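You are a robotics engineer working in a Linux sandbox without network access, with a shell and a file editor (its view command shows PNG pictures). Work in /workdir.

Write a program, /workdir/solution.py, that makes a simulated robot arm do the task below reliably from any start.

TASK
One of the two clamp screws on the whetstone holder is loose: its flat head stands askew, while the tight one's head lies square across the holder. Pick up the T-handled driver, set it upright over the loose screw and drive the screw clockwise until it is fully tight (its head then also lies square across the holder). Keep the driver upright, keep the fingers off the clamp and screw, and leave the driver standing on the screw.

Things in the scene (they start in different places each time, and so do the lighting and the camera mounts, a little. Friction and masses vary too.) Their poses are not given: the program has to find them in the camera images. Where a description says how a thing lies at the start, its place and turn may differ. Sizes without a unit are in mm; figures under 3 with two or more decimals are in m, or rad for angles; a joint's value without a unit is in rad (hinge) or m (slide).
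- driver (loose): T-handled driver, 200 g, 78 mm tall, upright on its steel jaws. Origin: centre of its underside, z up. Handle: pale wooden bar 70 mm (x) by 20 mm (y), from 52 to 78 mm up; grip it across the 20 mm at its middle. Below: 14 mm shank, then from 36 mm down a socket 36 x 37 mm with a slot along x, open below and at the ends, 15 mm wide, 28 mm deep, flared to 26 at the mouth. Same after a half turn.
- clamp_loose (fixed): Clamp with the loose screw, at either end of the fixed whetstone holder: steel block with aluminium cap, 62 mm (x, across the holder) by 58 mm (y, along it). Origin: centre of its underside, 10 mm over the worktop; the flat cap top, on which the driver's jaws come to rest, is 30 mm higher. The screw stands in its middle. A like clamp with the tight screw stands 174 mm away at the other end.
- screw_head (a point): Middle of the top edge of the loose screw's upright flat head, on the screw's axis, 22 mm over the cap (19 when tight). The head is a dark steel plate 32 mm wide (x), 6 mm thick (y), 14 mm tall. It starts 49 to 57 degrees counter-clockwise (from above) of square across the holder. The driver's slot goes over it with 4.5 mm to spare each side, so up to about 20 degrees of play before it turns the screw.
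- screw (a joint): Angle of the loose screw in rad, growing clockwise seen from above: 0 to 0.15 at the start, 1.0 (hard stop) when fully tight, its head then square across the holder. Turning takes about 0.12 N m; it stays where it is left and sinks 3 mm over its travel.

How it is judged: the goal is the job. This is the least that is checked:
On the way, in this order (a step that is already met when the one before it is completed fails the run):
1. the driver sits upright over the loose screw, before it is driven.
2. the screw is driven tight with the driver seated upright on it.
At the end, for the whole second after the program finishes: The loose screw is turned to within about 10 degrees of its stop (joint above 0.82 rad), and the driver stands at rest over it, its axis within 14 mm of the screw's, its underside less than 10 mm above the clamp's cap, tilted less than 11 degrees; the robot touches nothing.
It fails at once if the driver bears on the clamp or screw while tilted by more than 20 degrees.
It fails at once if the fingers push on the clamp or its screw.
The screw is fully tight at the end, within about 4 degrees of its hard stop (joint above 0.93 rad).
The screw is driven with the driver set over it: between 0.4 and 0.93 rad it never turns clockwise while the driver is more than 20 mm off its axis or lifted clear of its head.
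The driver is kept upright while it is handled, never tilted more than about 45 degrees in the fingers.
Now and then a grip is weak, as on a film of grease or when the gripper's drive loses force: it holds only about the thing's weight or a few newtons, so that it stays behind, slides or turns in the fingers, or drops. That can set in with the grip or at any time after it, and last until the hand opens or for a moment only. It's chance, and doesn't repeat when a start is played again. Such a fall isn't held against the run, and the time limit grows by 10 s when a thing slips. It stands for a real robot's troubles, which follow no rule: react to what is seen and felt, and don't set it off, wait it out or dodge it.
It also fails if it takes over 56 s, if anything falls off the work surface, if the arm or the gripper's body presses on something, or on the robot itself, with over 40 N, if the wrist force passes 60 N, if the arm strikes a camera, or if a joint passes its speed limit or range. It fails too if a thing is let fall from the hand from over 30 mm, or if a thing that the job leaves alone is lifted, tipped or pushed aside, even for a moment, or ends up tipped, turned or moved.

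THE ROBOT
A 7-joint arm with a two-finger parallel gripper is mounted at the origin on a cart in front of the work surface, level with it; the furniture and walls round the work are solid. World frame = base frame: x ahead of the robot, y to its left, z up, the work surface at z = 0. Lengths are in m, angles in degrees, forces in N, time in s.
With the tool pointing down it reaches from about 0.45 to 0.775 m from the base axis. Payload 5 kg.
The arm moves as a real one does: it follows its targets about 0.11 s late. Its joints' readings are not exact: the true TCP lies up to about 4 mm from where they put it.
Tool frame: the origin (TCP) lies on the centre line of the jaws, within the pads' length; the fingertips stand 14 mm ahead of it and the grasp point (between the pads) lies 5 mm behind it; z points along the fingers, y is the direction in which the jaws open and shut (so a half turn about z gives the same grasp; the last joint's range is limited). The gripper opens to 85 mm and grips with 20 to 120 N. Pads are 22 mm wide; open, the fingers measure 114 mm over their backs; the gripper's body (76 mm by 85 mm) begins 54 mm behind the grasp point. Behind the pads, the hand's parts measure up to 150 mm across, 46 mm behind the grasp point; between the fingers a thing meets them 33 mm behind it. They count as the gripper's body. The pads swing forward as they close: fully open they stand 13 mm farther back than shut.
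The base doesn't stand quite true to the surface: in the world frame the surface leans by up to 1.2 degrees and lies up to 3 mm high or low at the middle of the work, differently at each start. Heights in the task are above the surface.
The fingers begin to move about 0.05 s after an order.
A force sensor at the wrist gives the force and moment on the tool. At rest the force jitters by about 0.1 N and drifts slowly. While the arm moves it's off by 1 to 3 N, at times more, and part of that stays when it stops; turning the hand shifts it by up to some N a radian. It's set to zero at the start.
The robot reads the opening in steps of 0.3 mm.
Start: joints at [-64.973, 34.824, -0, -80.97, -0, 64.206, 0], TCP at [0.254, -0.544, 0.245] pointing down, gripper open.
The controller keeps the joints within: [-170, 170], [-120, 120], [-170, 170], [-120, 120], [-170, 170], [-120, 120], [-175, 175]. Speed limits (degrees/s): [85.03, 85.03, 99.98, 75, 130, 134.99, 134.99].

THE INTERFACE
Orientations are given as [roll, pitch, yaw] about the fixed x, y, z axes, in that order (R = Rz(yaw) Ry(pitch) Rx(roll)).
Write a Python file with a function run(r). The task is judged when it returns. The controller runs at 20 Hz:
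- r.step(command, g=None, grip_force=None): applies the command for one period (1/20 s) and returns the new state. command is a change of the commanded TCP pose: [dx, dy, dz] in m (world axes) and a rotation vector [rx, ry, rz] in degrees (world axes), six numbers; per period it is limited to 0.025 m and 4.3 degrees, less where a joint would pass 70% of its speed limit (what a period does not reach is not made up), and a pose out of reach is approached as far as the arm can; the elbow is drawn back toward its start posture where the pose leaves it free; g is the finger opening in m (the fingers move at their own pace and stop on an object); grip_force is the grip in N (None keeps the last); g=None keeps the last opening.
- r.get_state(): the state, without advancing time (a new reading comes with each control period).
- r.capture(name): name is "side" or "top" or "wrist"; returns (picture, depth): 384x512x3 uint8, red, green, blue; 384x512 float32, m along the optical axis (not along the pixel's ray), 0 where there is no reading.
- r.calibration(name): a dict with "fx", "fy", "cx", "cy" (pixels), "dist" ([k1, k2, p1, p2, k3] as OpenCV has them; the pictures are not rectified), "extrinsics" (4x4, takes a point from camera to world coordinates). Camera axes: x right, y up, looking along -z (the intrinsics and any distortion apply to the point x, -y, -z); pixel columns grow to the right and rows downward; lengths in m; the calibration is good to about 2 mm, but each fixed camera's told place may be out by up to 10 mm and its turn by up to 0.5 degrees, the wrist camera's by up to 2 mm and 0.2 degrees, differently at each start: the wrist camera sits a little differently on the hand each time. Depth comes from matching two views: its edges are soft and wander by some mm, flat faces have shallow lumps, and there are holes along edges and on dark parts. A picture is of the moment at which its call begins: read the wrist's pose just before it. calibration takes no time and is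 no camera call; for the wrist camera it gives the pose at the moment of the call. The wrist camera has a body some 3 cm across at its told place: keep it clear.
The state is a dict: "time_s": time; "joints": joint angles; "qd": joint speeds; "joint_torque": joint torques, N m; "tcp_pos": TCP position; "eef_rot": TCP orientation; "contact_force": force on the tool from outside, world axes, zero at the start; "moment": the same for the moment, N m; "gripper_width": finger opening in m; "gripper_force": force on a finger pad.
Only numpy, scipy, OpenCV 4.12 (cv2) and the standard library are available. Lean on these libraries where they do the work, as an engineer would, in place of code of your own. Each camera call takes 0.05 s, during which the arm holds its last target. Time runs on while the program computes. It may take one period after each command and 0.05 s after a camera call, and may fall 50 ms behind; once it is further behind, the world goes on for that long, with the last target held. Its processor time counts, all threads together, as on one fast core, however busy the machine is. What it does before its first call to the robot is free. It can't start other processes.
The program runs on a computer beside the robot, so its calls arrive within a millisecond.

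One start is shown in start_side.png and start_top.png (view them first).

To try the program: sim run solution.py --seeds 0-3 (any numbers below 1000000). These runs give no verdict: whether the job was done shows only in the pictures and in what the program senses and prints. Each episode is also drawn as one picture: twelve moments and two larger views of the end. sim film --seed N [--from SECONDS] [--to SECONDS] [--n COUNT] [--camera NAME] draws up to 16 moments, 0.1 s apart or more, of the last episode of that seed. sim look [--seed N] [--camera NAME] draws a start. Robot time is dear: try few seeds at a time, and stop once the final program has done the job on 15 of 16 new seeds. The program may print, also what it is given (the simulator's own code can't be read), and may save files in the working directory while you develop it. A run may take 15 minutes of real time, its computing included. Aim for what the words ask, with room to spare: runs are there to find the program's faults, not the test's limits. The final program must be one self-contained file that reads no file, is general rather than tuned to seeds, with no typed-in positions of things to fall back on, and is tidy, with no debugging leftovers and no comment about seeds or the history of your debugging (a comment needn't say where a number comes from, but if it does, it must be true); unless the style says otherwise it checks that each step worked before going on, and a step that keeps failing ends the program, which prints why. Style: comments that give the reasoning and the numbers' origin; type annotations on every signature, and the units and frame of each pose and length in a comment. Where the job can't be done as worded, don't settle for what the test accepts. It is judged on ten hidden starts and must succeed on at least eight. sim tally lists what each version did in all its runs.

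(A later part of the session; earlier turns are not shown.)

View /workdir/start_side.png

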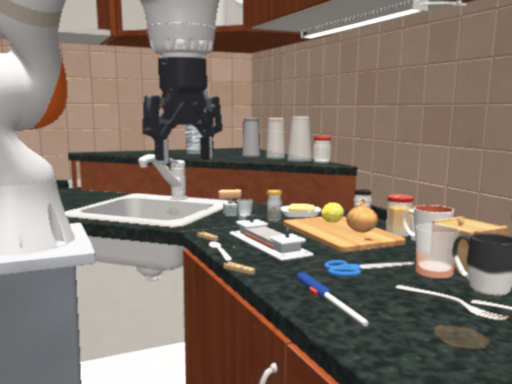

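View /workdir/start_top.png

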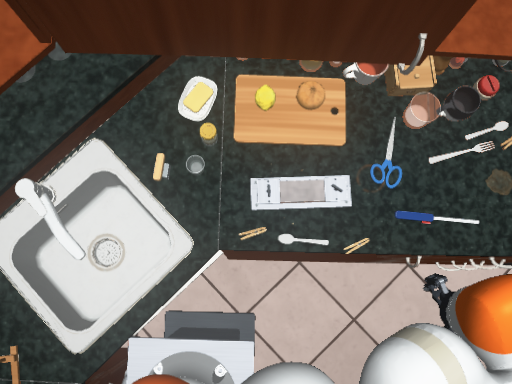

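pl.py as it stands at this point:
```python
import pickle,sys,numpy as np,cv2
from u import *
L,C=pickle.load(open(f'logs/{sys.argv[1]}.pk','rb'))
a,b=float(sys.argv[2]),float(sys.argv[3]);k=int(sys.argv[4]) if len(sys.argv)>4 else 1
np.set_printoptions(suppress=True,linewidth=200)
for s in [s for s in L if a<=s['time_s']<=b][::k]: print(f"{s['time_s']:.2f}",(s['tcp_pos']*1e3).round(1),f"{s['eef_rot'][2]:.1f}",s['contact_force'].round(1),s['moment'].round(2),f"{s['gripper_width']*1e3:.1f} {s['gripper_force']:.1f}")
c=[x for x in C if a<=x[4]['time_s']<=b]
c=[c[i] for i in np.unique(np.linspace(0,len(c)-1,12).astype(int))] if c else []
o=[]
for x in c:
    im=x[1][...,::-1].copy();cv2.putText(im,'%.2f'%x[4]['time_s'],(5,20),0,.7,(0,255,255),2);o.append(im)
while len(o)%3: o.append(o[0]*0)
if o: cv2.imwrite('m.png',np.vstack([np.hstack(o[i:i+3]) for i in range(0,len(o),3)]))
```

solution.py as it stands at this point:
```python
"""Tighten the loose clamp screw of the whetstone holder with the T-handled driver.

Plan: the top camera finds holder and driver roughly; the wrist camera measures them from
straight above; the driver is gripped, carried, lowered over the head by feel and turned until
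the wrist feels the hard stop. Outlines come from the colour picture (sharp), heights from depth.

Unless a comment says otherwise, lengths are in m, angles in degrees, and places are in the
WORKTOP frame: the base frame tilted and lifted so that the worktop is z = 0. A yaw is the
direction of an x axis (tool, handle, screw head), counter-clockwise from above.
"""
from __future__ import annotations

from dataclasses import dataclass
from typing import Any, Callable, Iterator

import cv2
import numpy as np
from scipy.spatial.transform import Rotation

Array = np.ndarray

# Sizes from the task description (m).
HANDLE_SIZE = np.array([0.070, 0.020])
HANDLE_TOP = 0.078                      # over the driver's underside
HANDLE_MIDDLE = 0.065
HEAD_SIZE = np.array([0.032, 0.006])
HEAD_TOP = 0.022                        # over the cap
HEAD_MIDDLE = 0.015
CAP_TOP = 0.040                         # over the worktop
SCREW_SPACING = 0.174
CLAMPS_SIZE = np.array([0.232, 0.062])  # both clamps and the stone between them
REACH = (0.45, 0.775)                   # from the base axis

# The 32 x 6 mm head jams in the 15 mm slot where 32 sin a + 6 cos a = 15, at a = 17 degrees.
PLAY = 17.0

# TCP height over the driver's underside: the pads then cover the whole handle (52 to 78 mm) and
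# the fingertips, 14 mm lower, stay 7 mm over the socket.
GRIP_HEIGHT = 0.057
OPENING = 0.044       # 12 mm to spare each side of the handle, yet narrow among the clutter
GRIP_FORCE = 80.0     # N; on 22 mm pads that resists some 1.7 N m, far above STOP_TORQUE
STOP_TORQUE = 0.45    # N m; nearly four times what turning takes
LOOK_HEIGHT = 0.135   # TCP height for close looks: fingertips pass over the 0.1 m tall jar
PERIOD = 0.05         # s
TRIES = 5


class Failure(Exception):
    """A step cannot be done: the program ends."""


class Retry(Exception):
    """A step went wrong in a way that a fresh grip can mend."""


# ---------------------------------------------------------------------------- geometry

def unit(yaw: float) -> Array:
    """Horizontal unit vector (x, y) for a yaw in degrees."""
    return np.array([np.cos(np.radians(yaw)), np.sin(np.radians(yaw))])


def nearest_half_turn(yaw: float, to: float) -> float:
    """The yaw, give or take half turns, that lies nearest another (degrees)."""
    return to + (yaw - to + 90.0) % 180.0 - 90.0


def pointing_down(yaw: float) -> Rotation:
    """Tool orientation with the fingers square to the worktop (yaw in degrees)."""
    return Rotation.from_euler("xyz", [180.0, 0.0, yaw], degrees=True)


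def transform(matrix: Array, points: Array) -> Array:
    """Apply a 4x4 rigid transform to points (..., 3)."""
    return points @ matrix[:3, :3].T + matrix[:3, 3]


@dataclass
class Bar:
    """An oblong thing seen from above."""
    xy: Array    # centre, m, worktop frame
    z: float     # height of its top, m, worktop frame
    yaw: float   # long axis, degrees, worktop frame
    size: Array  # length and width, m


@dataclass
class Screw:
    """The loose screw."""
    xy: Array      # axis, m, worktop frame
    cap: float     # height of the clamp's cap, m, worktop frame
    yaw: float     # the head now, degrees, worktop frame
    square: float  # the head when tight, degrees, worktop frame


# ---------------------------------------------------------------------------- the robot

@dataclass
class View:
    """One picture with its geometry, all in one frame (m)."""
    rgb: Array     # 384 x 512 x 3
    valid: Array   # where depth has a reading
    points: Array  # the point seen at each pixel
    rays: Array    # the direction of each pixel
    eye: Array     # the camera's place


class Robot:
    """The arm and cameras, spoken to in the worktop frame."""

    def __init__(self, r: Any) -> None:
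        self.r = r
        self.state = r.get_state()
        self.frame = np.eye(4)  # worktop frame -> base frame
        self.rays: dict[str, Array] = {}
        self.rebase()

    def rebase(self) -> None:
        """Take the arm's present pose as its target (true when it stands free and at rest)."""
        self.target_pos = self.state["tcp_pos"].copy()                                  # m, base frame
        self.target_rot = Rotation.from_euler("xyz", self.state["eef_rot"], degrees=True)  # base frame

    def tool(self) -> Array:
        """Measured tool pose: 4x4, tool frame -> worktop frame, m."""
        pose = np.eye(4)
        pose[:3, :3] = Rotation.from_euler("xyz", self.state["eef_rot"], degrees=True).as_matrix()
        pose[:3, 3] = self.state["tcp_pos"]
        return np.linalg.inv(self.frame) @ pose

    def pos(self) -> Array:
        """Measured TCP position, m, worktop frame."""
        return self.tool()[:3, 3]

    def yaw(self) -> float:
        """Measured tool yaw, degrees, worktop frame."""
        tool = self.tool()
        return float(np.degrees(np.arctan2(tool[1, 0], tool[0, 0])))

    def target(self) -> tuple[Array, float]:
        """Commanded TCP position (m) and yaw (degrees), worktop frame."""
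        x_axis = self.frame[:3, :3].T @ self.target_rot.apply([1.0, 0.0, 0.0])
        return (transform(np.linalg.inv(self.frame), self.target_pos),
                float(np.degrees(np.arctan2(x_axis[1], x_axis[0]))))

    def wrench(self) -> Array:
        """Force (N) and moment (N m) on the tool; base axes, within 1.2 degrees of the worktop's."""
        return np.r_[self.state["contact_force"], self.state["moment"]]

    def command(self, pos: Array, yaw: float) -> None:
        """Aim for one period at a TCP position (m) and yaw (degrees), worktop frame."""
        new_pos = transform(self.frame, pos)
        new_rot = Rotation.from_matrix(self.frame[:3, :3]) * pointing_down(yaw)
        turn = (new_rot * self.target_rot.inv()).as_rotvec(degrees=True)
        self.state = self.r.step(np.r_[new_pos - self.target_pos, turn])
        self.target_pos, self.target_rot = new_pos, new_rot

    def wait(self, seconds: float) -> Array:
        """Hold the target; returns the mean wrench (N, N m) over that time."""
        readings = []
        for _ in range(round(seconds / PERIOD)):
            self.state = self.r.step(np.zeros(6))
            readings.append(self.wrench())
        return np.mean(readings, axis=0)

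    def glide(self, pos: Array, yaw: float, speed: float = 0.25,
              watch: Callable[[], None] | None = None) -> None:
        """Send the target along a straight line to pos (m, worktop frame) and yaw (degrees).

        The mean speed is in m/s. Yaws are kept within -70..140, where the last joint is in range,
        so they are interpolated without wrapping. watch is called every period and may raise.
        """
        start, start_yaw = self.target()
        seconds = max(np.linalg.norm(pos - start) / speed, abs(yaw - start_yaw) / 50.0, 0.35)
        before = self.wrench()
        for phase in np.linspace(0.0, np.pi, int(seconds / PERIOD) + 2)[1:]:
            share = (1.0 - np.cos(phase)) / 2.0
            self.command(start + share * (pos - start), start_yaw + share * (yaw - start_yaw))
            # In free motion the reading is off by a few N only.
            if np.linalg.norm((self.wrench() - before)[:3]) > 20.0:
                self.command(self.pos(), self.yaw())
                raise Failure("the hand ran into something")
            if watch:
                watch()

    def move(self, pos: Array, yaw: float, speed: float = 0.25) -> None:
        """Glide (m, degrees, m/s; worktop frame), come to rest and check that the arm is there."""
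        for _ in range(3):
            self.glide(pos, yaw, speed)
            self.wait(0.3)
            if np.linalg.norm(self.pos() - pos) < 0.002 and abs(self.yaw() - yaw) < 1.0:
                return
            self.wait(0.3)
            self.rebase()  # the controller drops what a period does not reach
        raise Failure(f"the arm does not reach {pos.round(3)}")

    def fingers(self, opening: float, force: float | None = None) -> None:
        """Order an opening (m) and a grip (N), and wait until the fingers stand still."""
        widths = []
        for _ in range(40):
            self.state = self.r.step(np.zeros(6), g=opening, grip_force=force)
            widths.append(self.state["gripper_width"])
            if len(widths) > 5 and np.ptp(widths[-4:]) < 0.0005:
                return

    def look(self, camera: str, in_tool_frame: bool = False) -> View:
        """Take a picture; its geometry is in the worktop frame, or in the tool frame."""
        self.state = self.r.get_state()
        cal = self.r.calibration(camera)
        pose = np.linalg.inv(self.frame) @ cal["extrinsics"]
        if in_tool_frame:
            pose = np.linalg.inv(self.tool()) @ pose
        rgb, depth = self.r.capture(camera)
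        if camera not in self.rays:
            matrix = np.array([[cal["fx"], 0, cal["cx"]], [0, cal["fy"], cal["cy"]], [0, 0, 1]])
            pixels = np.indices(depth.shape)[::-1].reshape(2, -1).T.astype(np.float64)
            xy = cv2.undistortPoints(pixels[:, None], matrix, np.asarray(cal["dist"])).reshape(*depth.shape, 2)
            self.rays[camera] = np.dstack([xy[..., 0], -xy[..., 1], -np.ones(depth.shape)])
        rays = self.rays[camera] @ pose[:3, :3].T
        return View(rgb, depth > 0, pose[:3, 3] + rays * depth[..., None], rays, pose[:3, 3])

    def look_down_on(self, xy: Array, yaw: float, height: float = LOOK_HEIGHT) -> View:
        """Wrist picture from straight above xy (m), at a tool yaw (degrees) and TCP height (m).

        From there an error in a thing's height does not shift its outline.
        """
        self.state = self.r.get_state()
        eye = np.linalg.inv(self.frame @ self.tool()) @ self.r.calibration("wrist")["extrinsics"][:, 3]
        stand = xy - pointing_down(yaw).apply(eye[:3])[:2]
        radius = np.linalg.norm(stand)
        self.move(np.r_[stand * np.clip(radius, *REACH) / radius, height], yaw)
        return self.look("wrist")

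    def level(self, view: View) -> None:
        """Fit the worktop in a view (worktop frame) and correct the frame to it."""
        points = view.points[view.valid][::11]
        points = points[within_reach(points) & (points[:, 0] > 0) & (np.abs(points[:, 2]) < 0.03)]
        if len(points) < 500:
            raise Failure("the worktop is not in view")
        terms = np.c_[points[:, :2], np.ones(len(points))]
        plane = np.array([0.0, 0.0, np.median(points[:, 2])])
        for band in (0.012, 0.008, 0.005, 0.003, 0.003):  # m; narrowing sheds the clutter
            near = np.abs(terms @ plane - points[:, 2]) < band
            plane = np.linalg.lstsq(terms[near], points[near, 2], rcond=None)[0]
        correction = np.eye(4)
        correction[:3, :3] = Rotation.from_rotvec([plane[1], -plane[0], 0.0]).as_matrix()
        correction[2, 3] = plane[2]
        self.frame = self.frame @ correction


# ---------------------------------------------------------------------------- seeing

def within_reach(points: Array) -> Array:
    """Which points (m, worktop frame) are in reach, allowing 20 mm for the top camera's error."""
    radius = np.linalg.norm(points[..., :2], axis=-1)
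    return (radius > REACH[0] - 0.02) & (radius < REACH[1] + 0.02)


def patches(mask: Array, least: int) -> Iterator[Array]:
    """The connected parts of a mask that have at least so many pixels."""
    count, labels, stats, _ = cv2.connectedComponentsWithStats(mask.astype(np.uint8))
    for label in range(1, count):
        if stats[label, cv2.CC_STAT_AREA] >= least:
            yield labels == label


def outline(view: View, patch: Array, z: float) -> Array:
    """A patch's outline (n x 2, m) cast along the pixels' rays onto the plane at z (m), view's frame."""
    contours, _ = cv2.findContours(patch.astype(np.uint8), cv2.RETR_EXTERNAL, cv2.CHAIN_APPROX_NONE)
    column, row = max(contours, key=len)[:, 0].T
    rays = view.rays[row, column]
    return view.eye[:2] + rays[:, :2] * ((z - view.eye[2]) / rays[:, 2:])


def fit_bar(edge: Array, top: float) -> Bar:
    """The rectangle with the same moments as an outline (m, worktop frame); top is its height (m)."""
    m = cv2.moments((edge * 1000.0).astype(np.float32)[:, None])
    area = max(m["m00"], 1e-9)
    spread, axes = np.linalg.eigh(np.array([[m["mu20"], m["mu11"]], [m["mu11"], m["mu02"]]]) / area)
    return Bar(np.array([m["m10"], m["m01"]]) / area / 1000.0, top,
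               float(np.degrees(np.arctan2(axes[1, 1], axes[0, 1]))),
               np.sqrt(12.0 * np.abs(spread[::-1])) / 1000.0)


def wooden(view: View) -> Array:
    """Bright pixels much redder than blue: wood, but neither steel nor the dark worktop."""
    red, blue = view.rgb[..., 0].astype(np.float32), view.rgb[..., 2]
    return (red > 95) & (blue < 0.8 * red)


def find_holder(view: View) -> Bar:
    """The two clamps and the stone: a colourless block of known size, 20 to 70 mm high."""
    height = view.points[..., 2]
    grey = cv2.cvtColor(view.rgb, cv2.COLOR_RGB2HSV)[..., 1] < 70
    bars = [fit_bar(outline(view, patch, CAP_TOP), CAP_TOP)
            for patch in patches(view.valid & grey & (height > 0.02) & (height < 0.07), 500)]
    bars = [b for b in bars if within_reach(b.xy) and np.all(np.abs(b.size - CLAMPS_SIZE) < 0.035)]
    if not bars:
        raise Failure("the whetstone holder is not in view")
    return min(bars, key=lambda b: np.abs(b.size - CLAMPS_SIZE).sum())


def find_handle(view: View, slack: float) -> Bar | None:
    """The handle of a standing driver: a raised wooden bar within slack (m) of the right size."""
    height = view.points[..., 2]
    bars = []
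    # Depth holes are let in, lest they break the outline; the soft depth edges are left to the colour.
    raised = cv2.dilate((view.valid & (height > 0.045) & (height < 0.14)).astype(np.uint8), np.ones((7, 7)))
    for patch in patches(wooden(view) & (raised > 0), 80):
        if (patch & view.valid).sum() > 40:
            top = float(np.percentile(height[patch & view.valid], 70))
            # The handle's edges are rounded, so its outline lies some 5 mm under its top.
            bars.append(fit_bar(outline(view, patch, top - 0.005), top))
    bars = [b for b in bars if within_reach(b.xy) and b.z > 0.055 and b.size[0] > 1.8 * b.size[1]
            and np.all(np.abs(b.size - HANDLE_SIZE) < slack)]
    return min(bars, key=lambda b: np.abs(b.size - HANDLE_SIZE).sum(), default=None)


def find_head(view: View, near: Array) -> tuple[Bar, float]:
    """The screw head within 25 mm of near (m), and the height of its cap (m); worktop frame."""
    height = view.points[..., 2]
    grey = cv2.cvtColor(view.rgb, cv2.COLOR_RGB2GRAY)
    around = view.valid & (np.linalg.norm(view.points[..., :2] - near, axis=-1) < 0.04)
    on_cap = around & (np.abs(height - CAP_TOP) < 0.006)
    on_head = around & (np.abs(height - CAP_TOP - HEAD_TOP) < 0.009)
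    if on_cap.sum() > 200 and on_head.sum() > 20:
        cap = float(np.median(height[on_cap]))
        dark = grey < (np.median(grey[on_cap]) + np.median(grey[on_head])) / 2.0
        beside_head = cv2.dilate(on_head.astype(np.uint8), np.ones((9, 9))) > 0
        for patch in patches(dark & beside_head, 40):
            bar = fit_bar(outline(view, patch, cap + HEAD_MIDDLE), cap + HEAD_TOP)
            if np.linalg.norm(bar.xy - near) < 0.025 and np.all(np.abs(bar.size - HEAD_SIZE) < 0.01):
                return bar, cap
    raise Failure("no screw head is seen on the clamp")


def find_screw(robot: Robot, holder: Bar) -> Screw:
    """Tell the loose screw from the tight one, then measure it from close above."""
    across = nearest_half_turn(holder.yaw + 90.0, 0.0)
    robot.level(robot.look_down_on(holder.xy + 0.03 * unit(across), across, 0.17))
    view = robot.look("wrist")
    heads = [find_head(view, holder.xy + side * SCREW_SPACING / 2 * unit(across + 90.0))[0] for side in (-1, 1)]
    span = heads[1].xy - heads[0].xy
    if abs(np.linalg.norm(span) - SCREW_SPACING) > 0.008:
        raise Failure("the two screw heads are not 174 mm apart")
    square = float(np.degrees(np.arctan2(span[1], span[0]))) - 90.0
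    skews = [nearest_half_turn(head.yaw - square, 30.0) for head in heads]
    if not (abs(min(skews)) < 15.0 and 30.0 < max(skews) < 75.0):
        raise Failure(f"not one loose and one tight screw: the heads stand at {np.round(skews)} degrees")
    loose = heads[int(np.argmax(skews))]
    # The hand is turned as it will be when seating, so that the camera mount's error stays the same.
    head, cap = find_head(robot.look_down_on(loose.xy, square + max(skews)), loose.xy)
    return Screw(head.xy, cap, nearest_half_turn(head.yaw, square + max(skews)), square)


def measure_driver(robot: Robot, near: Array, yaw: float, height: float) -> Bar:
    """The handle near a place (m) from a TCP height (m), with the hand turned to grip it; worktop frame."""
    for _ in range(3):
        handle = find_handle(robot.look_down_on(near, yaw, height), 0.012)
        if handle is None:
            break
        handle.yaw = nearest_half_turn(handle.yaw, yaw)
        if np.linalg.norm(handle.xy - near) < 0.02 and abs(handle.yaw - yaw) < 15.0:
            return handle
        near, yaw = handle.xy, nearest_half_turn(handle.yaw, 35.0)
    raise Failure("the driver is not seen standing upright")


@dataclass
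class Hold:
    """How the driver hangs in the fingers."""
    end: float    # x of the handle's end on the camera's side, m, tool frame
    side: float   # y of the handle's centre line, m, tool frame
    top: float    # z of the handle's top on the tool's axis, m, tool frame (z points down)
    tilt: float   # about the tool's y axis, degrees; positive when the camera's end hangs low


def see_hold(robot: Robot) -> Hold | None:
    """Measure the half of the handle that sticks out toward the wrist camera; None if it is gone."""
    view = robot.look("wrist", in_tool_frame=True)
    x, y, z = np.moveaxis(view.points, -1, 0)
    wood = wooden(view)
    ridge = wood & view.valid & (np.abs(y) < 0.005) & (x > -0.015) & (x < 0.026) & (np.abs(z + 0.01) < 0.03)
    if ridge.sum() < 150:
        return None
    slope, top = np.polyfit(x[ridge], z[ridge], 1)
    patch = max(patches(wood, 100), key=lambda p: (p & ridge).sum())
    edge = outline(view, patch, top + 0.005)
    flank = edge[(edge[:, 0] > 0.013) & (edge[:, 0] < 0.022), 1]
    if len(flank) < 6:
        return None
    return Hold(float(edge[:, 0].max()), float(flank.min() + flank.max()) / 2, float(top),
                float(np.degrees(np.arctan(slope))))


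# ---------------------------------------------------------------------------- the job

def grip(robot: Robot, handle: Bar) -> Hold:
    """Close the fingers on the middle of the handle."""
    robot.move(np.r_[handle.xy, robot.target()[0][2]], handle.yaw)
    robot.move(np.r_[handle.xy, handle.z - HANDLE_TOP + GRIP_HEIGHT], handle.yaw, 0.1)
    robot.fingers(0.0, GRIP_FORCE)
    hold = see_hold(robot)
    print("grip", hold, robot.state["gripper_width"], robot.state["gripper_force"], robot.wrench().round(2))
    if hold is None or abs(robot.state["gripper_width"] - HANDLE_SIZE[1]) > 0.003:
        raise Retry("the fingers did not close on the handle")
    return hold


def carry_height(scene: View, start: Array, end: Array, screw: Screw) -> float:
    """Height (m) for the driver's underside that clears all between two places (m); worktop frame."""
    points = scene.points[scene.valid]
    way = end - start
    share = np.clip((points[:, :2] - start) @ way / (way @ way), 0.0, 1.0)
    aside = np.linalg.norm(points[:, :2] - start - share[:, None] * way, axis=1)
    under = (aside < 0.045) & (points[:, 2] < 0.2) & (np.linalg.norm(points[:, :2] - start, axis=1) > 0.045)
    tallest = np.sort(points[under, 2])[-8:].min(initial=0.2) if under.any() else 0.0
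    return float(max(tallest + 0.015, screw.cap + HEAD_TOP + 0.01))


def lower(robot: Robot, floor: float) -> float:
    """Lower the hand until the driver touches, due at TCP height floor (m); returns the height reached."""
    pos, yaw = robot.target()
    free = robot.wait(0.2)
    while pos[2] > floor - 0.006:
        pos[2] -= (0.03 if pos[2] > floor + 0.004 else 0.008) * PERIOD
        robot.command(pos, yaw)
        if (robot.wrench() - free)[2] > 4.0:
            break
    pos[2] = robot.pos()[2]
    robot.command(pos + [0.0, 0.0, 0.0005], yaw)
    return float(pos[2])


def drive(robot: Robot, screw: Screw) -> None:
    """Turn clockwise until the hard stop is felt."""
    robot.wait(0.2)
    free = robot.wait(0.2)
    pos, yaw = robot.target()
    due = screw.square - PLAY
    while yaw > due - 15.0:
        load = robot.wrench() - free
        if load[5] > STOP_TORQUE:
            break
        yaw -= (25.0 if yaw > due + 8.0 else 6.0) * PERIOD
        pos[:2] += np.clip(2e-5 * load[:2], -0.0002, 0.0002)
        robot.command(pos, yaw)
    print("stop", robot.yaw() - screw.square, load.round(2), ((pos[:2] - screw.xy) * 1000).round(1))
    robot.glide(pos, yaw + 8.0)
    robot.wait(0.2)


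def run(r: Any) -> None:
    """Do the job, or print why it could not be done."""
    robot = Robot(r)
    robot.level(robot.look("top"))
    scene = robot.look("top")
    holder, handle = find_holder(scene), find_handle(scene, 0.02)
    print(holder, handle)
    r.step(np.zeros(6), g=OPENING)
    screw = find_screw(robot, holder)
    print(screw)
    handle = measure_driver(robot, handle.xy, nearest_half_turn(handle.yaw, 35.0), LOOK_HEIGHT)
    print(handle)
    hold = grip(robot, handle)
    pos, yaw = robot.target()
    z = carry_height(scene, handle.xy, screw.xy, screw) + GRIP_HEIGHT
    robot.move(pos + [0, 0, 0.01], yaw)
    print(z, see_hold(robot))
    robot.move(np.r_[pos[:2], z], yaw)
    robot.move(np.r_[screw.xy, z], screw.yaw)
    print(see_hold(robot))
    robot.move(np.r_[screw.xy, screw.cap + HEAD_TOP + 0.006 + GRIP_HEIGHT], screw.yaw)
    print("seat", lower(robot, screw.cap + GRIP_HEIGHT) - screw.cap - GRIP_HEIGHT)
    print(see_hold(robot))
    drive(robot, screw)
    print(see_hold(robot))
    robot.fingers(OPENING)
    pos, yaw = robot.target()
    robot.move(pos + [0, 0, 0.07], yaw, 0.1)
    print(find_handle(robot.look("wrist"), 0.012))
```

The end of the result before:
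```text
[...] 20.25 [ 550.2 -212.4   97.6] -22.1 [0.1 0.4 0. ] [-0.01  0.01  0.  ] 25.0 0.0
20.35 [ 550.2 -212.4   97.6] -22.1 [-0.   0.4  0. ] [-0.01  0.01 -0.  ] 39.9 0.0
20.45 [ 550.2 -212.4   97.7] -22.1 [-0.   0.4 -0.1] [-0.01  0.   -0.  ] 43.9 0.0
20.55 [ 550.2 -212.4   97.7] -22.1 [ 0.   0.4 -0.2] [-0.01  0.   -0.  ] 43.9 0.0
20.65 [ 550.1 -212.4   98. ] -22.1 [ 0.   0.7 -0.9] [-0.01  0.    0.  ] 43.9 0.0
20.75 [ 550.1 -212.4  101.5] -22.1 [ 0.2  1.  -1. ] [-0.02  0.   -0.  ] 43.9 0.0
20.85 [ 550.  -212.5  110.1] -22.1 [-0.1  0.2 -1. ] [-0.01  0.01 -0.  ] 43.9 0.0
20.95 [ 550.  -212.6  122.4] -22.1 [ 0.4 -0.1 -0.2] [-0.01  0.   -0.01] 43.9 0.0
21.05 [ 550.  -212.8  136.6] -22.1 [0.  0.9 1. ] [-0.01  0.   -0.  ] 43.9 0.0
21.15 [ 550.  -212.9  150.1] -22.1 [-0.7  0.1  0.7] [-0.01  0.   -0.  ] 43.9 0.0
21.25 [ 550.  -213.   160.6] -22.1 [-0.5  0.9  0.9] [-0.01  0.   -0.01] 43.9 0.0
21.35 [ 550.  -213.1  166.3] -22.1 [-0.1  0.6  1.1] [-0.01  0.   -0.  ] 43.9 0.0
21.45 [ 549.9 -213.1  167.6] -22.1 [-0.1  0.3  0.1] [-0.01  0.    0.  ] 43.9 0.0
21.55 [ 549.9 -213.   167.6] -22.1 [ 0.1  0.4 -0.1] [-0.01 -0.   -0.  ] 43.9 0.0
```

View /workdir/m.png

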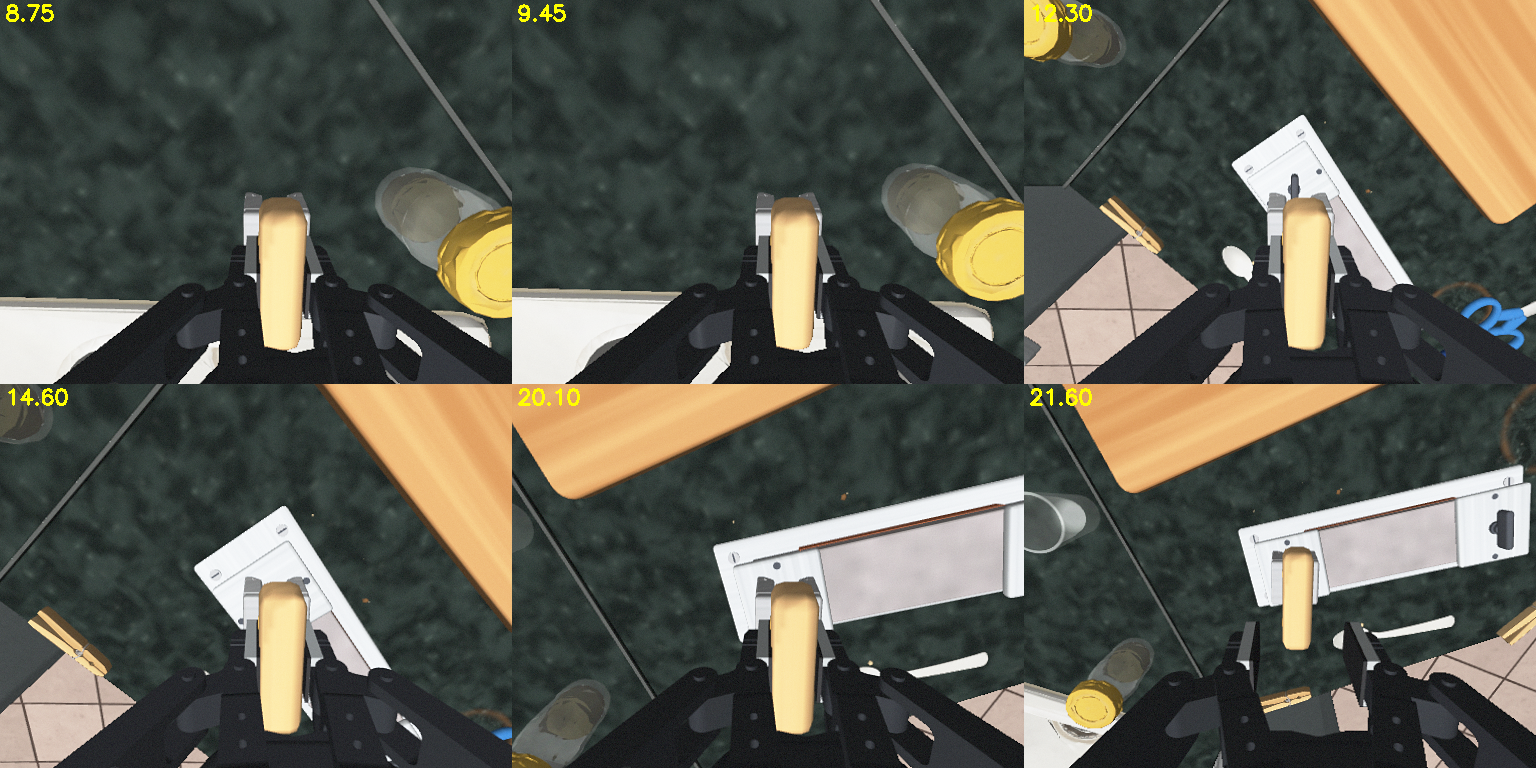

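```bash
cd /workdir; python3 - <<'E'
s=open('solution.py').read()
i=s.index("# ---------------------------------------------------------------------------- the job")
s=s[:i]+'''# ---------------------------------------------------------------------------- the job

def feel_grip(robot: Robot) -> None:
    """Raise Retry if the fingers are empty, prised open or have lost their force."""
    if abs(robot.state["gripper_width"] - HANDLE_SIZE[1]) > 0.003:
        raise Retry(f"the fingers stand {robot.state['gripper_width'] * 1000:.1f} mm apart")
    if robot.state["gripper_force"] < GRIP_FORCE / 2:
        raise Retry(f"the grip is down to {robot.state['gripper_force']:.0f} N")


def check_hold(robot: Robot, first: Hold) -> None:
    """Raise Retry if the driver no longer hangs as it did when gripped."""
    feel_grip(robot)
    hold = see_hold(robot)
    if hold is None:
        raise Retry("the driver has left the fingers")
    if max(abs(hold.top - first.top), abs(hold.end - first.end)) > 0.003 or abs(hold.tilt - first.tilt) > 4.0:
        raise Retry(f"the driver has shifted in the fingers {hold}")


def grip(robot: Robot, handle: Bar) -> Hold:
    """Close the fingers on the middle of the handle."""
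    robot.move(np.r_[handle.xy, robot.target()[0][2]], handle.yaw)
    robot.move(np.r_[handle.xy, handle.z - HANDLE_TOP + GRIP_HEIGHT], handle.yaw, 0.1)
    robot.fingers(0.0, GRIP_FORCE)
    feel_grip(robot)
    hold = see_hold(robot)
    if hold is None:
        raise Retry("the handle is not between the fingers")
    return hold


def carry_height(scene: View, start: Array, end: Array, screw: Screw) -> float:
    """Height (m) for the driver's underside that clears all between two places (m); worktop frame."""
    points = scene.points[scene.valid]
    way = end - start
    share = np.clip((points[:, :2] - start) @ way / (way @ way), 0.0, 1.0)
    aside = np.linalg.norm(points[:, :2] - start - share[:, None] * way, axis=1)
    under = (aside < 0.045) & (points[:, 2] < 0.2) & (np.linalg.norm(points[:, :2] - start, axis=1) > 0.045)
    tallest = np.sort(points[under, 2])[-8:].min(initial=0.2) if under.any() else 0.0
    return float(max(tallest + 0.015, screw.cap + HEAD_TOP + 0.01))


def lower(robot: Robot, floor: float) -> float:
    """Lower the hand until the driver touches, due at TCP height floor (m); returns the height reached."""
    pos, yaw = robot.target()
    free = robot.wait(0.2)
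    while pos[2] > floor - 0.004:
        pos[2] -= (0.03 if pos[2] > floor + 0.003 else 0.005) * PERIOD
        robot.command(pos, yaw)
        if (robot.wrench() - free)[2] > 4.0:
            break
    pos[2] = robot.pos()[2]
    robot.command(pos + [0.0, 0.0, 0.0005], yaw)
    return float(pos[2])


def fetch(robot: Robot, scene: View, handle: Bar, hold: Hold, screw: Screw) -> None:
    """Carry the gripped driver to the screw and set it over the head."""
    pos, yaw = robot.target()
    z = carry_height(scene, handle.xy, screw.xy, screw) + GRIP_HEIGHT
    robot.move(pos + [0, 0, 0.008], yaw)
    check_hold(robot, hold)
    robot.move(np.r_[pos[:2], z], yaw, 0.1)
    check_hold(robot, hold)
    robot.move(np.r_[screw.xy, z], screw.yaw, 0.15)
    check_hold(robot, hold)
    robot.move(np.r_[screw.xy, screw.cap + HEAD_TOP + 0.006 + GRIP_HEIGHT], screw.yaw, 0.1)
    gap = lower(robot, screw.cap + GRIP_HEIGHT) - screw.cap - GRIP_HEIGHT
    check_hold(robot, hold)
    if abs(gap) > 0.003:
        raise Retry("the driver did not come down on the cap")


def drive(robot: Robot, screw: Screw) -> None:
    """Turn clockwise until the hard stop is felt."""
    robot.wait(0.2)
    free = robot.wait(0.2)
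    pos, yaw = robot.target()
    due = screw.square - PLAY
    while yaw > due - 15.0:
        load = robot.wrench() - free
        if load[5] > STOP_TORQUE:
            break
        yaw -= (25.0 if yaw > due + 8.0 else 6.0) * PERIOD
        pos[:2] += np.clip(2e-5 * load[:2], -0.0002, 0.0002)
        robot.command(pos, yaw)
        feel_grip(robot)
    print("stop", robot.yaw() - screw.square, load.round(2), ((pos[:2] - screw.xy) * 1000).round(1))
    robot.glide(pos, yaw + 8.0)
    robot.wait(0.2)


def run(r: Any) -> None:
    """Do the job, or print why it could not be done."""
    robot = Robot(r)
    robot.level(robot.look("top"))
    scene = robot.look("top")
    holder, handle = find_holder(scene), find_handle(scene, 0.02)
    r.step(np.zeros(6), g=OPENING)
    screw = find_screw(robot, holder)
    handle = measure_driver(robot, handle.xy, nearest_half_turn(handle.yaw, 35.0), LOOK_HEIGHT)
    try:
        hold = grip(robot, handle)
        fetch(robot, scene, handle, hold, screw)
        drive(robot, screw)
        check_hold(robot, hold)
    except Retry as why:
        print(robot.state["time_s"], why)
        for i in range(8):
            print(see_hold(robot), robot.state["gripper_force"], robot.state["gripper_width"])
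            robot.wait(0.15)
        robot.fingers(0.0, 120.0)
        for i in range(4):
            print(see_hold(robot), robot.state["gripper_force"])
            robot.wait(0.15)
'''
s=s.replace("""        seconds = max(np.linalg.norm(pos - start) / speed, abs(yaw - start_yaw) / 50.0, 0.35)
""","""        distance = np.linalg.norm(pos - start)
        # The root keeps the half-cosine's peak acceleration, 4.9 d / t^2, at 1 m/s^2.
        seconds = max(distance / speed, np.sqrt(4.9 * distance), abs(yaw - start_yaw) / 50.0, 0.3)
""")
open('solution.py','w').write(s)
E
cat solution.py wrap.txt > dev.py; sim run dev.py --seeds 5-16 | grep -v drawn
```

```text
seed 5: ran (19.75 s)
  peaks (forces smoothed over 0.04 s; joint_speed as a share of its limit): {'wrist_N': 7.45, 'joint_speed': 0.47}
  printed:
    stop -20.48168995531956 [-0.51 -0.66 -0.27 -0.33  0.06  0.46] [ 0.8 -2.2]
    log 7197 t 18.4
seed 6: ran (19.7 s)
  peaks (forces smoothed over 0.04 s; joint_speed as a share of its limit): {'wrist_N': 12.93, 'joint_speed': 0.47}
  printed:
    stop -19.83568829576274 [ 0.05 -0.51 -1.9  -0.45  0.18  0.5 ] [ 0.7 -0.8]
    log 7206 t 18.35
seed 7: ran (12.4 s)
  peaks (forces smoothed over 0.04 s; joint_speed as a share of its limit): {'wrist_N': 12.61, 'joint_speed': 0.63}
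  printed:
    8.4 the grip is down to 12 N
    Hold(end=0.03988014946460399, side=-0.0008676927001775294, top=-0.013484782935285558, tilt=0.2917665592036433) 11.710350215435028 0.019802999999999998
    Hold(end=0.03991898183324986, side=-0.0008961893556915929, top=-0.013518892830701536, tilt=0.19680557483344752) 11.709265261888504 0.019802999999999998
    Hold(end=0.0399363024572943, side=-0.0008320824111638057, top=-0.013525894148326284, tilt=-0.05516070049561248) 11.71018436551094 0.019802999999999998
    Hold(end=0.03989425868600067, side=-0.0008973400801395451, top=-0.013475989256277934, tilt=0.012766528604208197) 11.709632277488708 0.019802999999999998
    Hold(end=0.039900624726530574, side=-0.000874157271121158, top=-0.013486177892140062, tilt=0.1767294793414587) 11.708340346813202 0.019802999999999998
    Hold(end=0.039946255120715785, side=-0.0008383334518515789, top=-0.013551486027421481, tilt=0.20775465876494384) 11.705499440431595 0.019802999999999998
    Hold(end=0.03989592564615458, side=-0.0008594514663295251, top=-0.01347962036922204, tilt=0.26718908873264946) 11.705687195062637 0.019802999999999998
    Hold(end=0.03995561938776342, side=-0.0008807140492959262, top=-0.013515983618412393, tilt=0.19976435277514548) 11.703254878520966 0.019802999999999998
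    Hold(end=0.0399223256959641, side=-0.0008833336279381789, top=-0.013502387574933104, tilt=0.3027079006418378) 11.703572273254395
    Hold(end=0.03990499858703267, side=-0.0008395070363515717, top=-0.013501613990979334, tilt=0.21686329399574522) 11.700512766838074
    Hold(end=0.03987777097121218, side=-0.0008783750772595866, top=-0.013478221993265326, tilt=0.06971548555084452) 11.703159213066101
    Hold(end=0.0399251377870686, side=-0.0008723142361427901, top=-0.01353225895134155, tilt=0.3068256691660712) 11.703189611434937
    log 7170 t 11.1
seed 8: ran (21.85 s)
  peaks (forces smoothed over 0.04 s; joint_speed as a share of its limit): {'wrist_N': 7.29, 'joint_speed': 0.63}
  printed:
    stop -19.608959399172523 [-0.53 -0.05 -1.28  0.46 -0.2   0.45] [ 0.5 -1.5]
    log 7255 t 20.5
seed 9: ran (19.8 s)
  peaks (forces smoothed over 0.04 s; joint_speed as a share of its limit): {'wrist_N': 12.79, 'joint_speed': 0.47}
  printed:
    stop -19.748868172564862 [ 0.35 -0.41 -1.69 -0.05  0.23  0.46] [ 1.1 -1.4]
    log 7517 t 18.45
seed 10: ran (23.15 s)
  peaks (forces smoothed over 0.04 s; joint_speed as a share of its limit): {'wrist_N': 8.52, 'joint_speed': 0.64}
  printed:
    stop -19.867392852994463 [-0.24  0.4  -1.34 -0.01 -0.14  0.47] [ 0.7 -0.6]
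    log 7592 t 21.8
seed 11: ran (21.2 s)
  peaks (forces smoothed over 0.04 s; joint_speed as a share of its limit): {'wrist_N': 5.89, 'joint_speed': 0.61}
  printed:
    stop -19.902471494572154 [ 0.01 -0.05 -1.4   0.21 -0.12  0.46] [-0.1  0.7]
    log 7548 t 19.85
seed 12: ran (16.3 s)
  peaks (forces smoothed over 0.04 s; joint_speed as a share of its limit): {'wrist_N': 5.54, 'joint_speed': 0.65}
  printed:
    12.25 the driver has shifted in the fingers Hold(end=0.03735578610774815, side=-0.0004073704715192141, top=-0.01515188578500678, tilt=-0.29130103889009823)
    Hold(end=0.037813374433580176, side=-0.0003827364203140395, top=-0.015168237270544779, tilt=-0.287358464039687) 81.41008257865906 0.018654999999999998
    Hold(end=0.0373574939667505, side=-0.00044976381826463026, top=-0.0152056027824937, tilt=-0.1664733996824125) 81.41110897064209 0.018654999999999998
    Hold(end=0.037356311623957555, side=-0.0004187688538216366, top=-0.015163089361103459, tilt=-0.16725239305910214) 81.41084790229797 0.018654999999999998
    Hold(end=0.03734424808971899, side=-0.0003908211426705416, top=-0.015143467730620142, tilt=-0.11850055554690737) 81.41213178634644 0.018654999999999998
    Hold(end=0.03735109878330524, side=-0.00038823941039726854, top=-0.01514373376069435, tilt=-0.3063610433575069) 81.41232490539551 0.018654999999999998
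    Hold(end=0.03740470927252314, side=-0.0004057336247842488, top=-0.015177663630272446, tilt=-0.20050327892630396) 81.4124608039856 0.018654999999999998
    Hold(end=0.03739281355739073, side=-0.00041823682143329616, top=-0.015160443693408377, tilt=-0.16451278941677155) 81.41139149665833 0.018654999999999998
    Hold(end=0.03783411309082362, side=-0.0004320125273909337, top=-0.015172716973261407, tilt=-0.26860150203335076) 81.41300082206726 0.018654999999999998
    Hold(end=0.03731546498596551, side=-0.0004211032939203975, top=-0.015067923725122874, tilt=-0.279231034913179) 118.28291416168213
    Hold(end=0.03777545842032557, side=-0.00038919764585640913, top=-0.015088190197070249, tilt=-0.27812476603420566) 118.28296780586243
    Hold(end=0.03732684400288764, side=-0.0004362729347136725, top=-0.015070388128126944, tilt=-0.31470885998929726) 118.28346490859985
    Hold(end=0.03733674490218954, side=-0.0004763212241816403, top=-0.015031513876467801, tilt=-0.27706927792483754) 118.28392267227173
    log 7569 t 15.0
seed 13: ran (19.3 s)
  peaks (forces smoothed over 0.04 s; joint_speed as a share of its limit): {'wrist_N': 12.27, 'joint_speed': 0.49}
  printed:
    stop -20.0215015610165 [-0.97 -0.19 -1.91 -0.17 -0.06  0.45] [-0.4 -0.9]
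    log 7848 t 17.95
seed 14: ran (21.9 s)
  peaks (forces smoothed over 0.04 s; joint_speed as a share of its limit): {'wrist_N': 7.03, 'joint_speed': 0.69}
  printed:
    stop -20.307135540811043 [-0.17  0.53 -0.84  0.09  0.03  0.49] [-0.8  1.4]
    log 7932 t 20.55
seed 15: ran (21.4 s)
  peaks (forces smoothed over 0.04 s; joint_speed as a share of its limit): {'wrist_N': 8.28, 'joint_speed': 0.65}
  printed:
    stop -20.129246572869352 [ 0.13 -0.26  0.98 -0.3   0.12  0.47] [ 1.6 -2.9]
    log 7970 t 20.05
seed 16: ran (18.85 s)
  peaks (forces smoothed over 0.04 s; joint_speed as a share of its limit): {'wrist_N': 15.2, 'joint_speed': 0.45}
  printed:
    stop -20.156635425106188 [-0.08  0.05 -0.92  0.33  0.    0.49] [ 0.6 -0.3]
    log 7953 t 17.5
12 run
```

```bash
cd /workdir; python3 pl.py 7170 7.2 8.6; python3 pl.py 7569 8 12.4
```

```text
7.20 [483.7   0.7  62.1] 2.5 [-0.9  0.4 -0. ] [-0.01  0.02  0.01] 43.9 0.0
7.25 [483.8   0.7  62.1] 2.5 [-0.9  0.4  0. ] [0.   0.02 0.02] 43.9 0.0
7.30 [483.8   0.7  62. ] 2.5 [-0.8  0.5  0.1] [0.   0.02 0.02] 43.9 0.0
7.35 [483.8   0.7  62. ] 2.5 [-0.9  0.6  0.1] [-0.    0.02  0.01] 43.9 0.0
7.40 [483.8   0.7  62. ] 2.5 [-0.9  0.6  0.1] [0.   0.03 0.01] 43.9 0.0
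7.45 [483.8   0.7  62. ] 2.5 [-0.9  0.4  0.1] [-0.    0.02  0.01] 38.2 0.0
7.50 [483.8   0.7  62. ] 2.5 [-0.9  0.5  0. ] [-0.    0.03  0.01] 30.7 0.0
7.55 [483.8   0.7  62. ] 2.5 [-0.9  0.4 -0. ] [0.01 0.02 0.01] 23.2 0.0
7.60 [483.9   0.7  62.1] 2.5 [-2.1  0.8  7.8] [0.19 0.3  0.03] 18.9 77.8
7.65 [483.9   0.7  62.1] 2.5 [-1.6  0.6  5.5] [0.13 0.2  0.03] 18.9 77.9
7.70 [483.9   0.7  62.1] 2.5 [-1.7  0.6  5.6] [0.15 0.21 0.03] 18.9 77.9
7.75 [483.8   0.7  62.1] 2.5 [-1.6  0.6  5.4] [0.15 0.21 0.03] 18.9 77.9
7.85 [483.8   0.7  62.1] 2.5 [-0.7  0.6 -1.7] [0.   0.02 0.02] 19.8 23.9
7.90 [483.7   0.7  62.2] 2.5 [-0.9  0.7 -1.9] [-0.01  0.03  0.01] 19.8 13.3
7.95 [483.7   0.7  62.9] 2.5 [-1.   0.5 -1.6] [-0.01  0.02  0.02] 19.8 12.1
8.00 [483.7   0.7  64.4] 2.5 [-1.   0.3 -1.1] [-0.01  0.02  0.02] 19.8 11.5
8.05 [483.7   0.6  66.2] 2.5 [-1.2  0.6 -0.7] [-0.    0.02  0.01] 19.8 10.8
8.10 [483.7   0.7  67.9] 2.5 [-1.   0.7 -0.6] [-0.01  0.03  0.01] 19.8 10.2
8.15 [483.7   0.7  69.1] 2.5 [-1.2  0.6 -0.6] [-0.    0.04  0.01] 19.8 9.7
8.20 [483.7   0.6  69.7] 2.5 [-0.9  0.5 -0.9] [0.   0.03 0.01] 19.8 9.5
8.25 [483.7   0.6  69.9] 2.5 [-0.9  0.3 -1.1] [-0.01  0.01  0.01] 19.8 9.4
8.30 [483.7   0.6  70. ] 2.5 [-0.9  0.3 -1.2] [-0.02  0.01  0.01] 19.8 10.1
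8.35 [483.7   0.6  70. ] 2.5 [-0.7  0.3 -1.5] [-0.01  0.01  0.01] 19.8 11.6
8.40 [483.7   0.6  70. ] 2.5 [-0.8  0.3 -1.3] [-0.    0.01  0.01] 19.8 11.7
8.50 [483.7   0.6  70. ] 2.5 [-0.8  0.3 -1.3] [-0.01  0.01  0.01] 19.8 11.7
8.55 [483.7   0.6  70. ] 2.5 [-0.7  0.4 -1.3] [-0.    0.    0.01] 19.8 11.7
8.60 [483.7   0.6  70. ] 2.5 [-0.8  0.3 -1.3] [-0.    0.01  0.01] 19.8 11.7
8.00 [539.   37.4  58.9] 39.7 [ 0.5 -0.3  3.4] [ 0.11  0.1  -0.01] 18.9 77.9
8.05 [538.8  37.4  59. ] 39.7 [ 0.4 -0.4 -3. ] [ 0.03  0.04 -0.01] 18.9 78.0
8.10 [538.8  37.4  59.7] 39.7 [ 0.2 -0.3 -2.9] [ 0.04  0.04 -0.01] 18.9 78.0
8.15 [538.7  37.4  61. ] 39.7 [ 0.1 -0.3 -2.8] [ 0.04  0.04 -0.02] 18.9 78.0
8.20 [538.7  37.4  62.8] 39.7 [ 1.  -0.2 -2.5] [ 0.02  0.04 -0.02] 18.9 78.0
8.25 [538.7  37.5  64.6] 39.7 [ 1.3 -0.2 -1.8] [ 0.03  0.04 -0.01] 18.9 78.0
8.30 [538.7  37.5  65.8] 39.7 [ 0.6 -0.6 -1.8] [ 0.03  0.04 -0.01] 18.9 78.0
8.35 [538.7  37.5  66.4] 39.7 [ 0.7 -0.4 -1.9] [ 0.03  0.03 -0.01] 18.9 78.0
8.40 [538.7  37.5  66.6] 39.7 [ 0.6 -0.4 -2.2] [ 0.03  0.03 -0.02] 18.9 78.0
8.45 [538.7  37.5  66.6] 39.7 [ 0.7 -0.3 -2.3] [ 0.03  0.03 -0.01] 18.9 78.0
8.50 [538.7  37.5  66.7] 39.7 [ 0.6 -0.3 -2.3] [ 0.03  0.03 -0.02] 18.9 78.0
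8.55 [538.7  37.5  66.7] 39.7 [ 0.5 -0.3 -2.3] [ 0.03  0.04 -0.02] 18.9 78.0
8.65 [538.7  37.5  66.7] 39.7 [ 0.6 -0.4 -2.7] [ 0.03  0.03 -0.02] 18.9 78.0
8.70 [538.6  37.5  67. ] 39.7 [ 0.6 -0.4 -3.5] [ 0.03  0.04 -0.02] 18.9 78.0
8.75 [538.5  37.5  68.5] 39.7 [ 1.   0.2 -4.1] [ 0.02  0.04 -0.02] 18.9 78.0
8.80 [538.5  37.5  71.3] 39.7 [ 0.8 -0.3 -3.8] [ 0.02  0.04 -0.02] 18.9 78.0
8.85 [538.4  37.6  75.7] 39.7 [ 0.8 -0.2 -3.9] [ 0.03  0.03 -0.01] 18.9 78.0
8.90 [538.4  37.6  81.3] 39.7 [ 0.3 -1.  -3. ] [ 0.02  0.03 -0.02] 18.9 78.0
8.95 [538.3  37.7  87.9] 39.7 [ 0.5 -1.6 -3.1] [ 0.02  0.04 -0.02] 18.9 78.0
9.00 [538.3  37.8  95.2] 39.7 [ 1.  -0.6 -2.6] [ 0.03  0.03 -0.02] 18.9 78.0
9.05 [538.2  37.9 102.7] 39.7 [ 1.7  0.  -1.4] [ 0.03  0.03 -0.02] 18.9 78.1
9.10 [538.1  38.  109.8] 39.7 [ 1.1 -0.6 -1.7] [ 0.04  0.04 -0.02] 18.9 78.1
9.15 [538.1  38.1 116.4] 39.7 [ 1.  -0.8 -2.6] [ 0.03  0.04 -0.02] 18.9 78.1
9.20 [538.   38.1 121.9] 39.7 [ 0.5 -0.9 -1.1] [ 0.03  0.04 -0.01] 18.9 78.1
9.25 [538.   38.2 126. ] 39.7 [ 0.6 -0.5 -0.8] [ 0.03  0.04 -0.02] 18.9 78.1
9.30 [538.   38.1 128.6] 39.7 [ 0.7 -0.1 -1.2] [ 0.03  0.04 -0.02] 18.9 78.1
9.35 [537.9  38.2 129.8] 39.7 [ 0.6 -0.3 -1.7] [ 0.04  0.04 -0.01] 18.9 78.1
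9.40 [537.9  38.2 130.2] 39.7 [ 0.6 -0.3 -2.1] [ 0.03  0.04 -0.02] 18.9 78.1
9.45 [537.8  38.2 130.3] 39.7 [ 0.6 -0.3 -2.3] [ 0.03  0.04 -0.02] 18.9 78.1
9.50 [537.8  38.2 130.3] 39.7 [ 0.7 -0.3 -2.1] [ 0.03  0.04 -0.02] 18.9 78.1
9.55 [537.8  38.2 130.3] 39.7 [ 0.7 -0.4 -2.3] [ 0.03  0.04 -0.01] 18.9 78.1
9.65 [537.8  38.2 130.3] 39.7 [ 0.6 -0.1 -2.3] [ 0.04  0.04 -0.01] 18.9 78.1
9.70 [537.8  38.  130.3] 39.7 [ 0.8 -0.1 -2.4] [ 0.05  0.04 -0.01] 18.9 78.1
9.75 [537.8  37.4 130.3] 39.7 [ 0.9  0.4 -2.3] [ 0.08  0.04 -0.02] 18.9 78.1
9.80 [537.8  36.2 130.4] 39.8 [ 0.8  0.5 -2.6] [ 0.09  0.04 -0.01] 18.9 78.1
9.85 [537.8  34.3 130.4] 39.8 [ 0.3  0.6 -2.3] [ 0.08  0.04 -0.03] 18.9 78.1
9.90 [537.8  31.5 130.4] 39.8 [ 0.6  0.1 -2.4] [ 0.09  0.04 -0.01] 18.9 78.1
9.95 [537.8  28.  130.4] 39.9 [ 0.7  0.5 -1.9] [ 0.08  0.03 -0.02] 18.9 78.1
10.00 [537.8  23.9 130.5] 40.0 [ 0.7  0.3 -1.6] [ 0.08  0.04 -0.02] 18.9 78.1
10.05 [537.9  18.9 130.6] 40.1 [ 1.2 -0.6 -2.3] [ 0.07  0.05 -0.01] 18.9 78.1
10.10 [537.9  13.2 130.6] 40.1 [ 0.8  0.3 -2.9] [ 0.08  0.04 -0.02] 18.9 78.1
10.15 [537.9   7.  130.7] 40.3 [ 0.1  0.7 -2. ] [ 0.07  0.04 -0.02] 18.9 78.1
10.20 [538.    0.1 130.7] 40.4 [ 0.3 -0.2 -2.5] [ 0.07  0.04 -0.03] 18.9 78.1
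10.25 [538.   -7.5 130.8] 40.5 [ 1.2 -0.  -2.5] [ 0.06  0.04 -0.02] 18.9 78.1
10.30 [538.1 -15.5 130.9] 40.6 [ 1.4 -0.3 -3.4] [ 0.07  0.05 -0.02] 18.9 78.1
10.35 [538.1 -24.2 131. ] 40.8 [ 1.   0.3 -2.8] [ 0.06  0.03 -0.01] 18.9 78.1
10.40 [538.2 -33.3 131.1] 40.9 [ 0.3  0.4 -1.5] [ 0.06  0.04 -0.02] 18.9 78.1
10.45 [538.2 -42.9 131.2] 41.1 [ 0.3  0.2 -2.5] [ 0.06  0.04 -0.02] 18.9 78.1
10.50 [538.3 -52.9 131.3] 41.2 [ 0.2  0.4 -2.3] [ 0.06  0.04 -0.02] 18.9 78.1
10.55 [538.3 -63.3 131.5] 41.4 [ 0.7 -0.2 -1.6] [ 0.05  0.04 -0.01] 18.9 78.1
10.60 [538.4 -74.  131.6] 41.6 [ 0.2 -0.1 -2.1] [ 0.04  0.05 -0.02] 18.9 78.1
10.65 [538.4 -85.  131.7] 41.8 [-0.2  0.1 -2.4] [ 0.04  0.04 -0.02] 18.9 78.1
10.70 [538.5 -96.2 131.8] 42.0 [ 0.6 -0.4 -2. ] [ 0.05  0.04 -0.02] 18.9 78.1
10.75 [ 538.5 -107.6  132. ] 42.1 [ 0.7 -1.6 -2.4] [ 0.05  0.04 -0.01] 18.9 78.1
10.80 [ 538.5 -119.1  132.1] 42.3 [ 1.1 -0.8 -2.3] [ 0.04  0.04 -0.02] 18.9 78.1
10.85 [ 538.6 -130.7  132.2] 42.5 [ 0.9 -0.2 -2.7] [ 0.04  0.04 -0.02] 18.9 78.1
10.90 [ 538.7 -142.3  132.3] 42.7 [ 0.1  0.6 -2.7] [ 0.02  0.03 -0.01] 18.9 78.1
10.95 [ 538.7 -153.9  132.5] 42.9 [ 0.6  0.9 -2. ] [ 0.02  0.05 -0.02] 18.9 78.1
11.00 [ 538.8 -165.3  132.6] 43.1 [ 1.7 -0.2 -1.5] [ 0.01  0.04 -0.02] 18.9 78.1
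11.05 [ 538.8 -176.7  132.7] 43.3 [ 1.6 -1.  -2.3] [ 0.01  0.04 -0.02] 18.9 78.1
11.10 [ 538.9 -187.9  132.9] 43.5 [ 0.8 -0.9 -2.4] [ 0.01  0.04 -0.02] 18.9 78.1
11.15 [ 538.9 -198.9  133. ] 43.7 [ 1.2 -0.6 -3.4] [ 0.    0.03 -0.01] 18.9 78.1
11.20 [ 538.9 -209.5  133.1] 43.8 [ 1.3 -1.7 -2.9] [ 0.    0.04 -0.02] 18.9 78.1
11.25 [ 539.  -219.9  133.2] 44.0 [ 0.2 -0.3 -2.4] [-0.01  0.04 -0.02] 18.9 78.1
11.30 [ 539.  -229.8  133.2] 44.2 [ 0.6  0.1 -3.1] [-0.    0.04 -0.02] 18.9 78.1
11.35 [ 539.  -239.4  133.4] 44.3 [ 0.1  0.  -3. ] [-0.01  0.04 -0.02] 18.9 78.1
11.40 [ 539.1 -248.5  133.5] 44.5 [-0.2  0.5 -3.2] [-0.01  0.04 -0.02] 18.9 78.1
11.45 [ 539.  -257.1  133.6] 44.6 [ 0.2 -1.1 -2.4] [-0.01  0.04 -0.02] 18.9 78.1
11.50 [ 539.1 -265.2  133.7] 44.8 [ 0.3 -1.4 -2.5] [-0.01  0.05 -0.02] 18.9 78.1
11.55 [ 539.1 -272.6  133.8] 44.9 [ 0.4 -1.1 -1.8] [-0.02  0.04 -0.02] 18.9 78.1
11.60 [ 539.1 -279.5  133.8] 45.0 [ 0.3 -1.  -1.2] [-0.02  0.04 -0.02] 18.9 78.1
11.65 [ 539.1 -285.7  133.9] 45.1 [ 0.9 -1.3 -1.9] [-0.03  0.04 -0.02] 18.9 78.1
11.70 [ 539.1 -291.2  133.9] 45.2 [ 0.2 -0.3 -2. ] [-0.02  0.04 -0.02] 18.9 78.1
11.75 [ 539.1 -296.1  134. ] 45.3 [ 0.1 -0.4 -2.3] [-0.03  0.03 -0.02] 18.9 78.2
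11.80 [ 539.1 -300.2  134. ] 45.3 [ 0.4 -0.8 -2.5] [-0.01  0.05 -0.02] 19.2 58.2
11.85 [ 539.2 -303.7  134.1] 45.4 [ 0.4 -1.  -2.7] [-0.03  0.04 -0.02] 19.8 22.8
11.90 [ 539.2 -306.3  134.1] 45.4 [ 1.1 -0.7 -2. ] [-0.03  0.04 -0.02] 19.8 19.8
11.95 [ 539.2 -308.2  134.1] 45.5 [ 0.6 -0.7 -4.6] [-0.02  0.01 -0.02] 18.7 78.5
12.00 [ 539.1 -309.3  134.1] 45.5 [ 0.9 -1.2 -2.3] [-0.03  0.05 -0.03] 18.7 81.4
12.05 [ 539.2 -309.9  134.2] 45.5 [ 0.6 -0.7 -2.3] [-0.    0.05 -0.02] 18.7 81.4
12.10 [ 539.2 -310.   134.1] 45.5 [ 0.8 -0.5 -2.2] [ 0.02  0.04 -0.02] 18.7 81.4
12.15 [ 539.2 -309.9  134.2] 45.5 [ 0.8 -0.3 -2.2] [ 0.03  0.04 -0.02] 18.7 81.4
12.20 [ 539.2 -310.   134.1] 45.5 [ 0.8 -0.2 -2.4] [ 0.02  0.04 -0.02] 18.7 81.4
12.25 [ 539.2 -310.   134.1] 45.5 [ 0.7 -0.4 -2.4] [ 0.02  0.04 -0.02] 18.7 81.4
12.40 [ 539.2 -310.   134.1] 45.5 [ 0.7 -0.2 -2.3] [ 0.02  0.04 -0.02] 18.7 81.4
```

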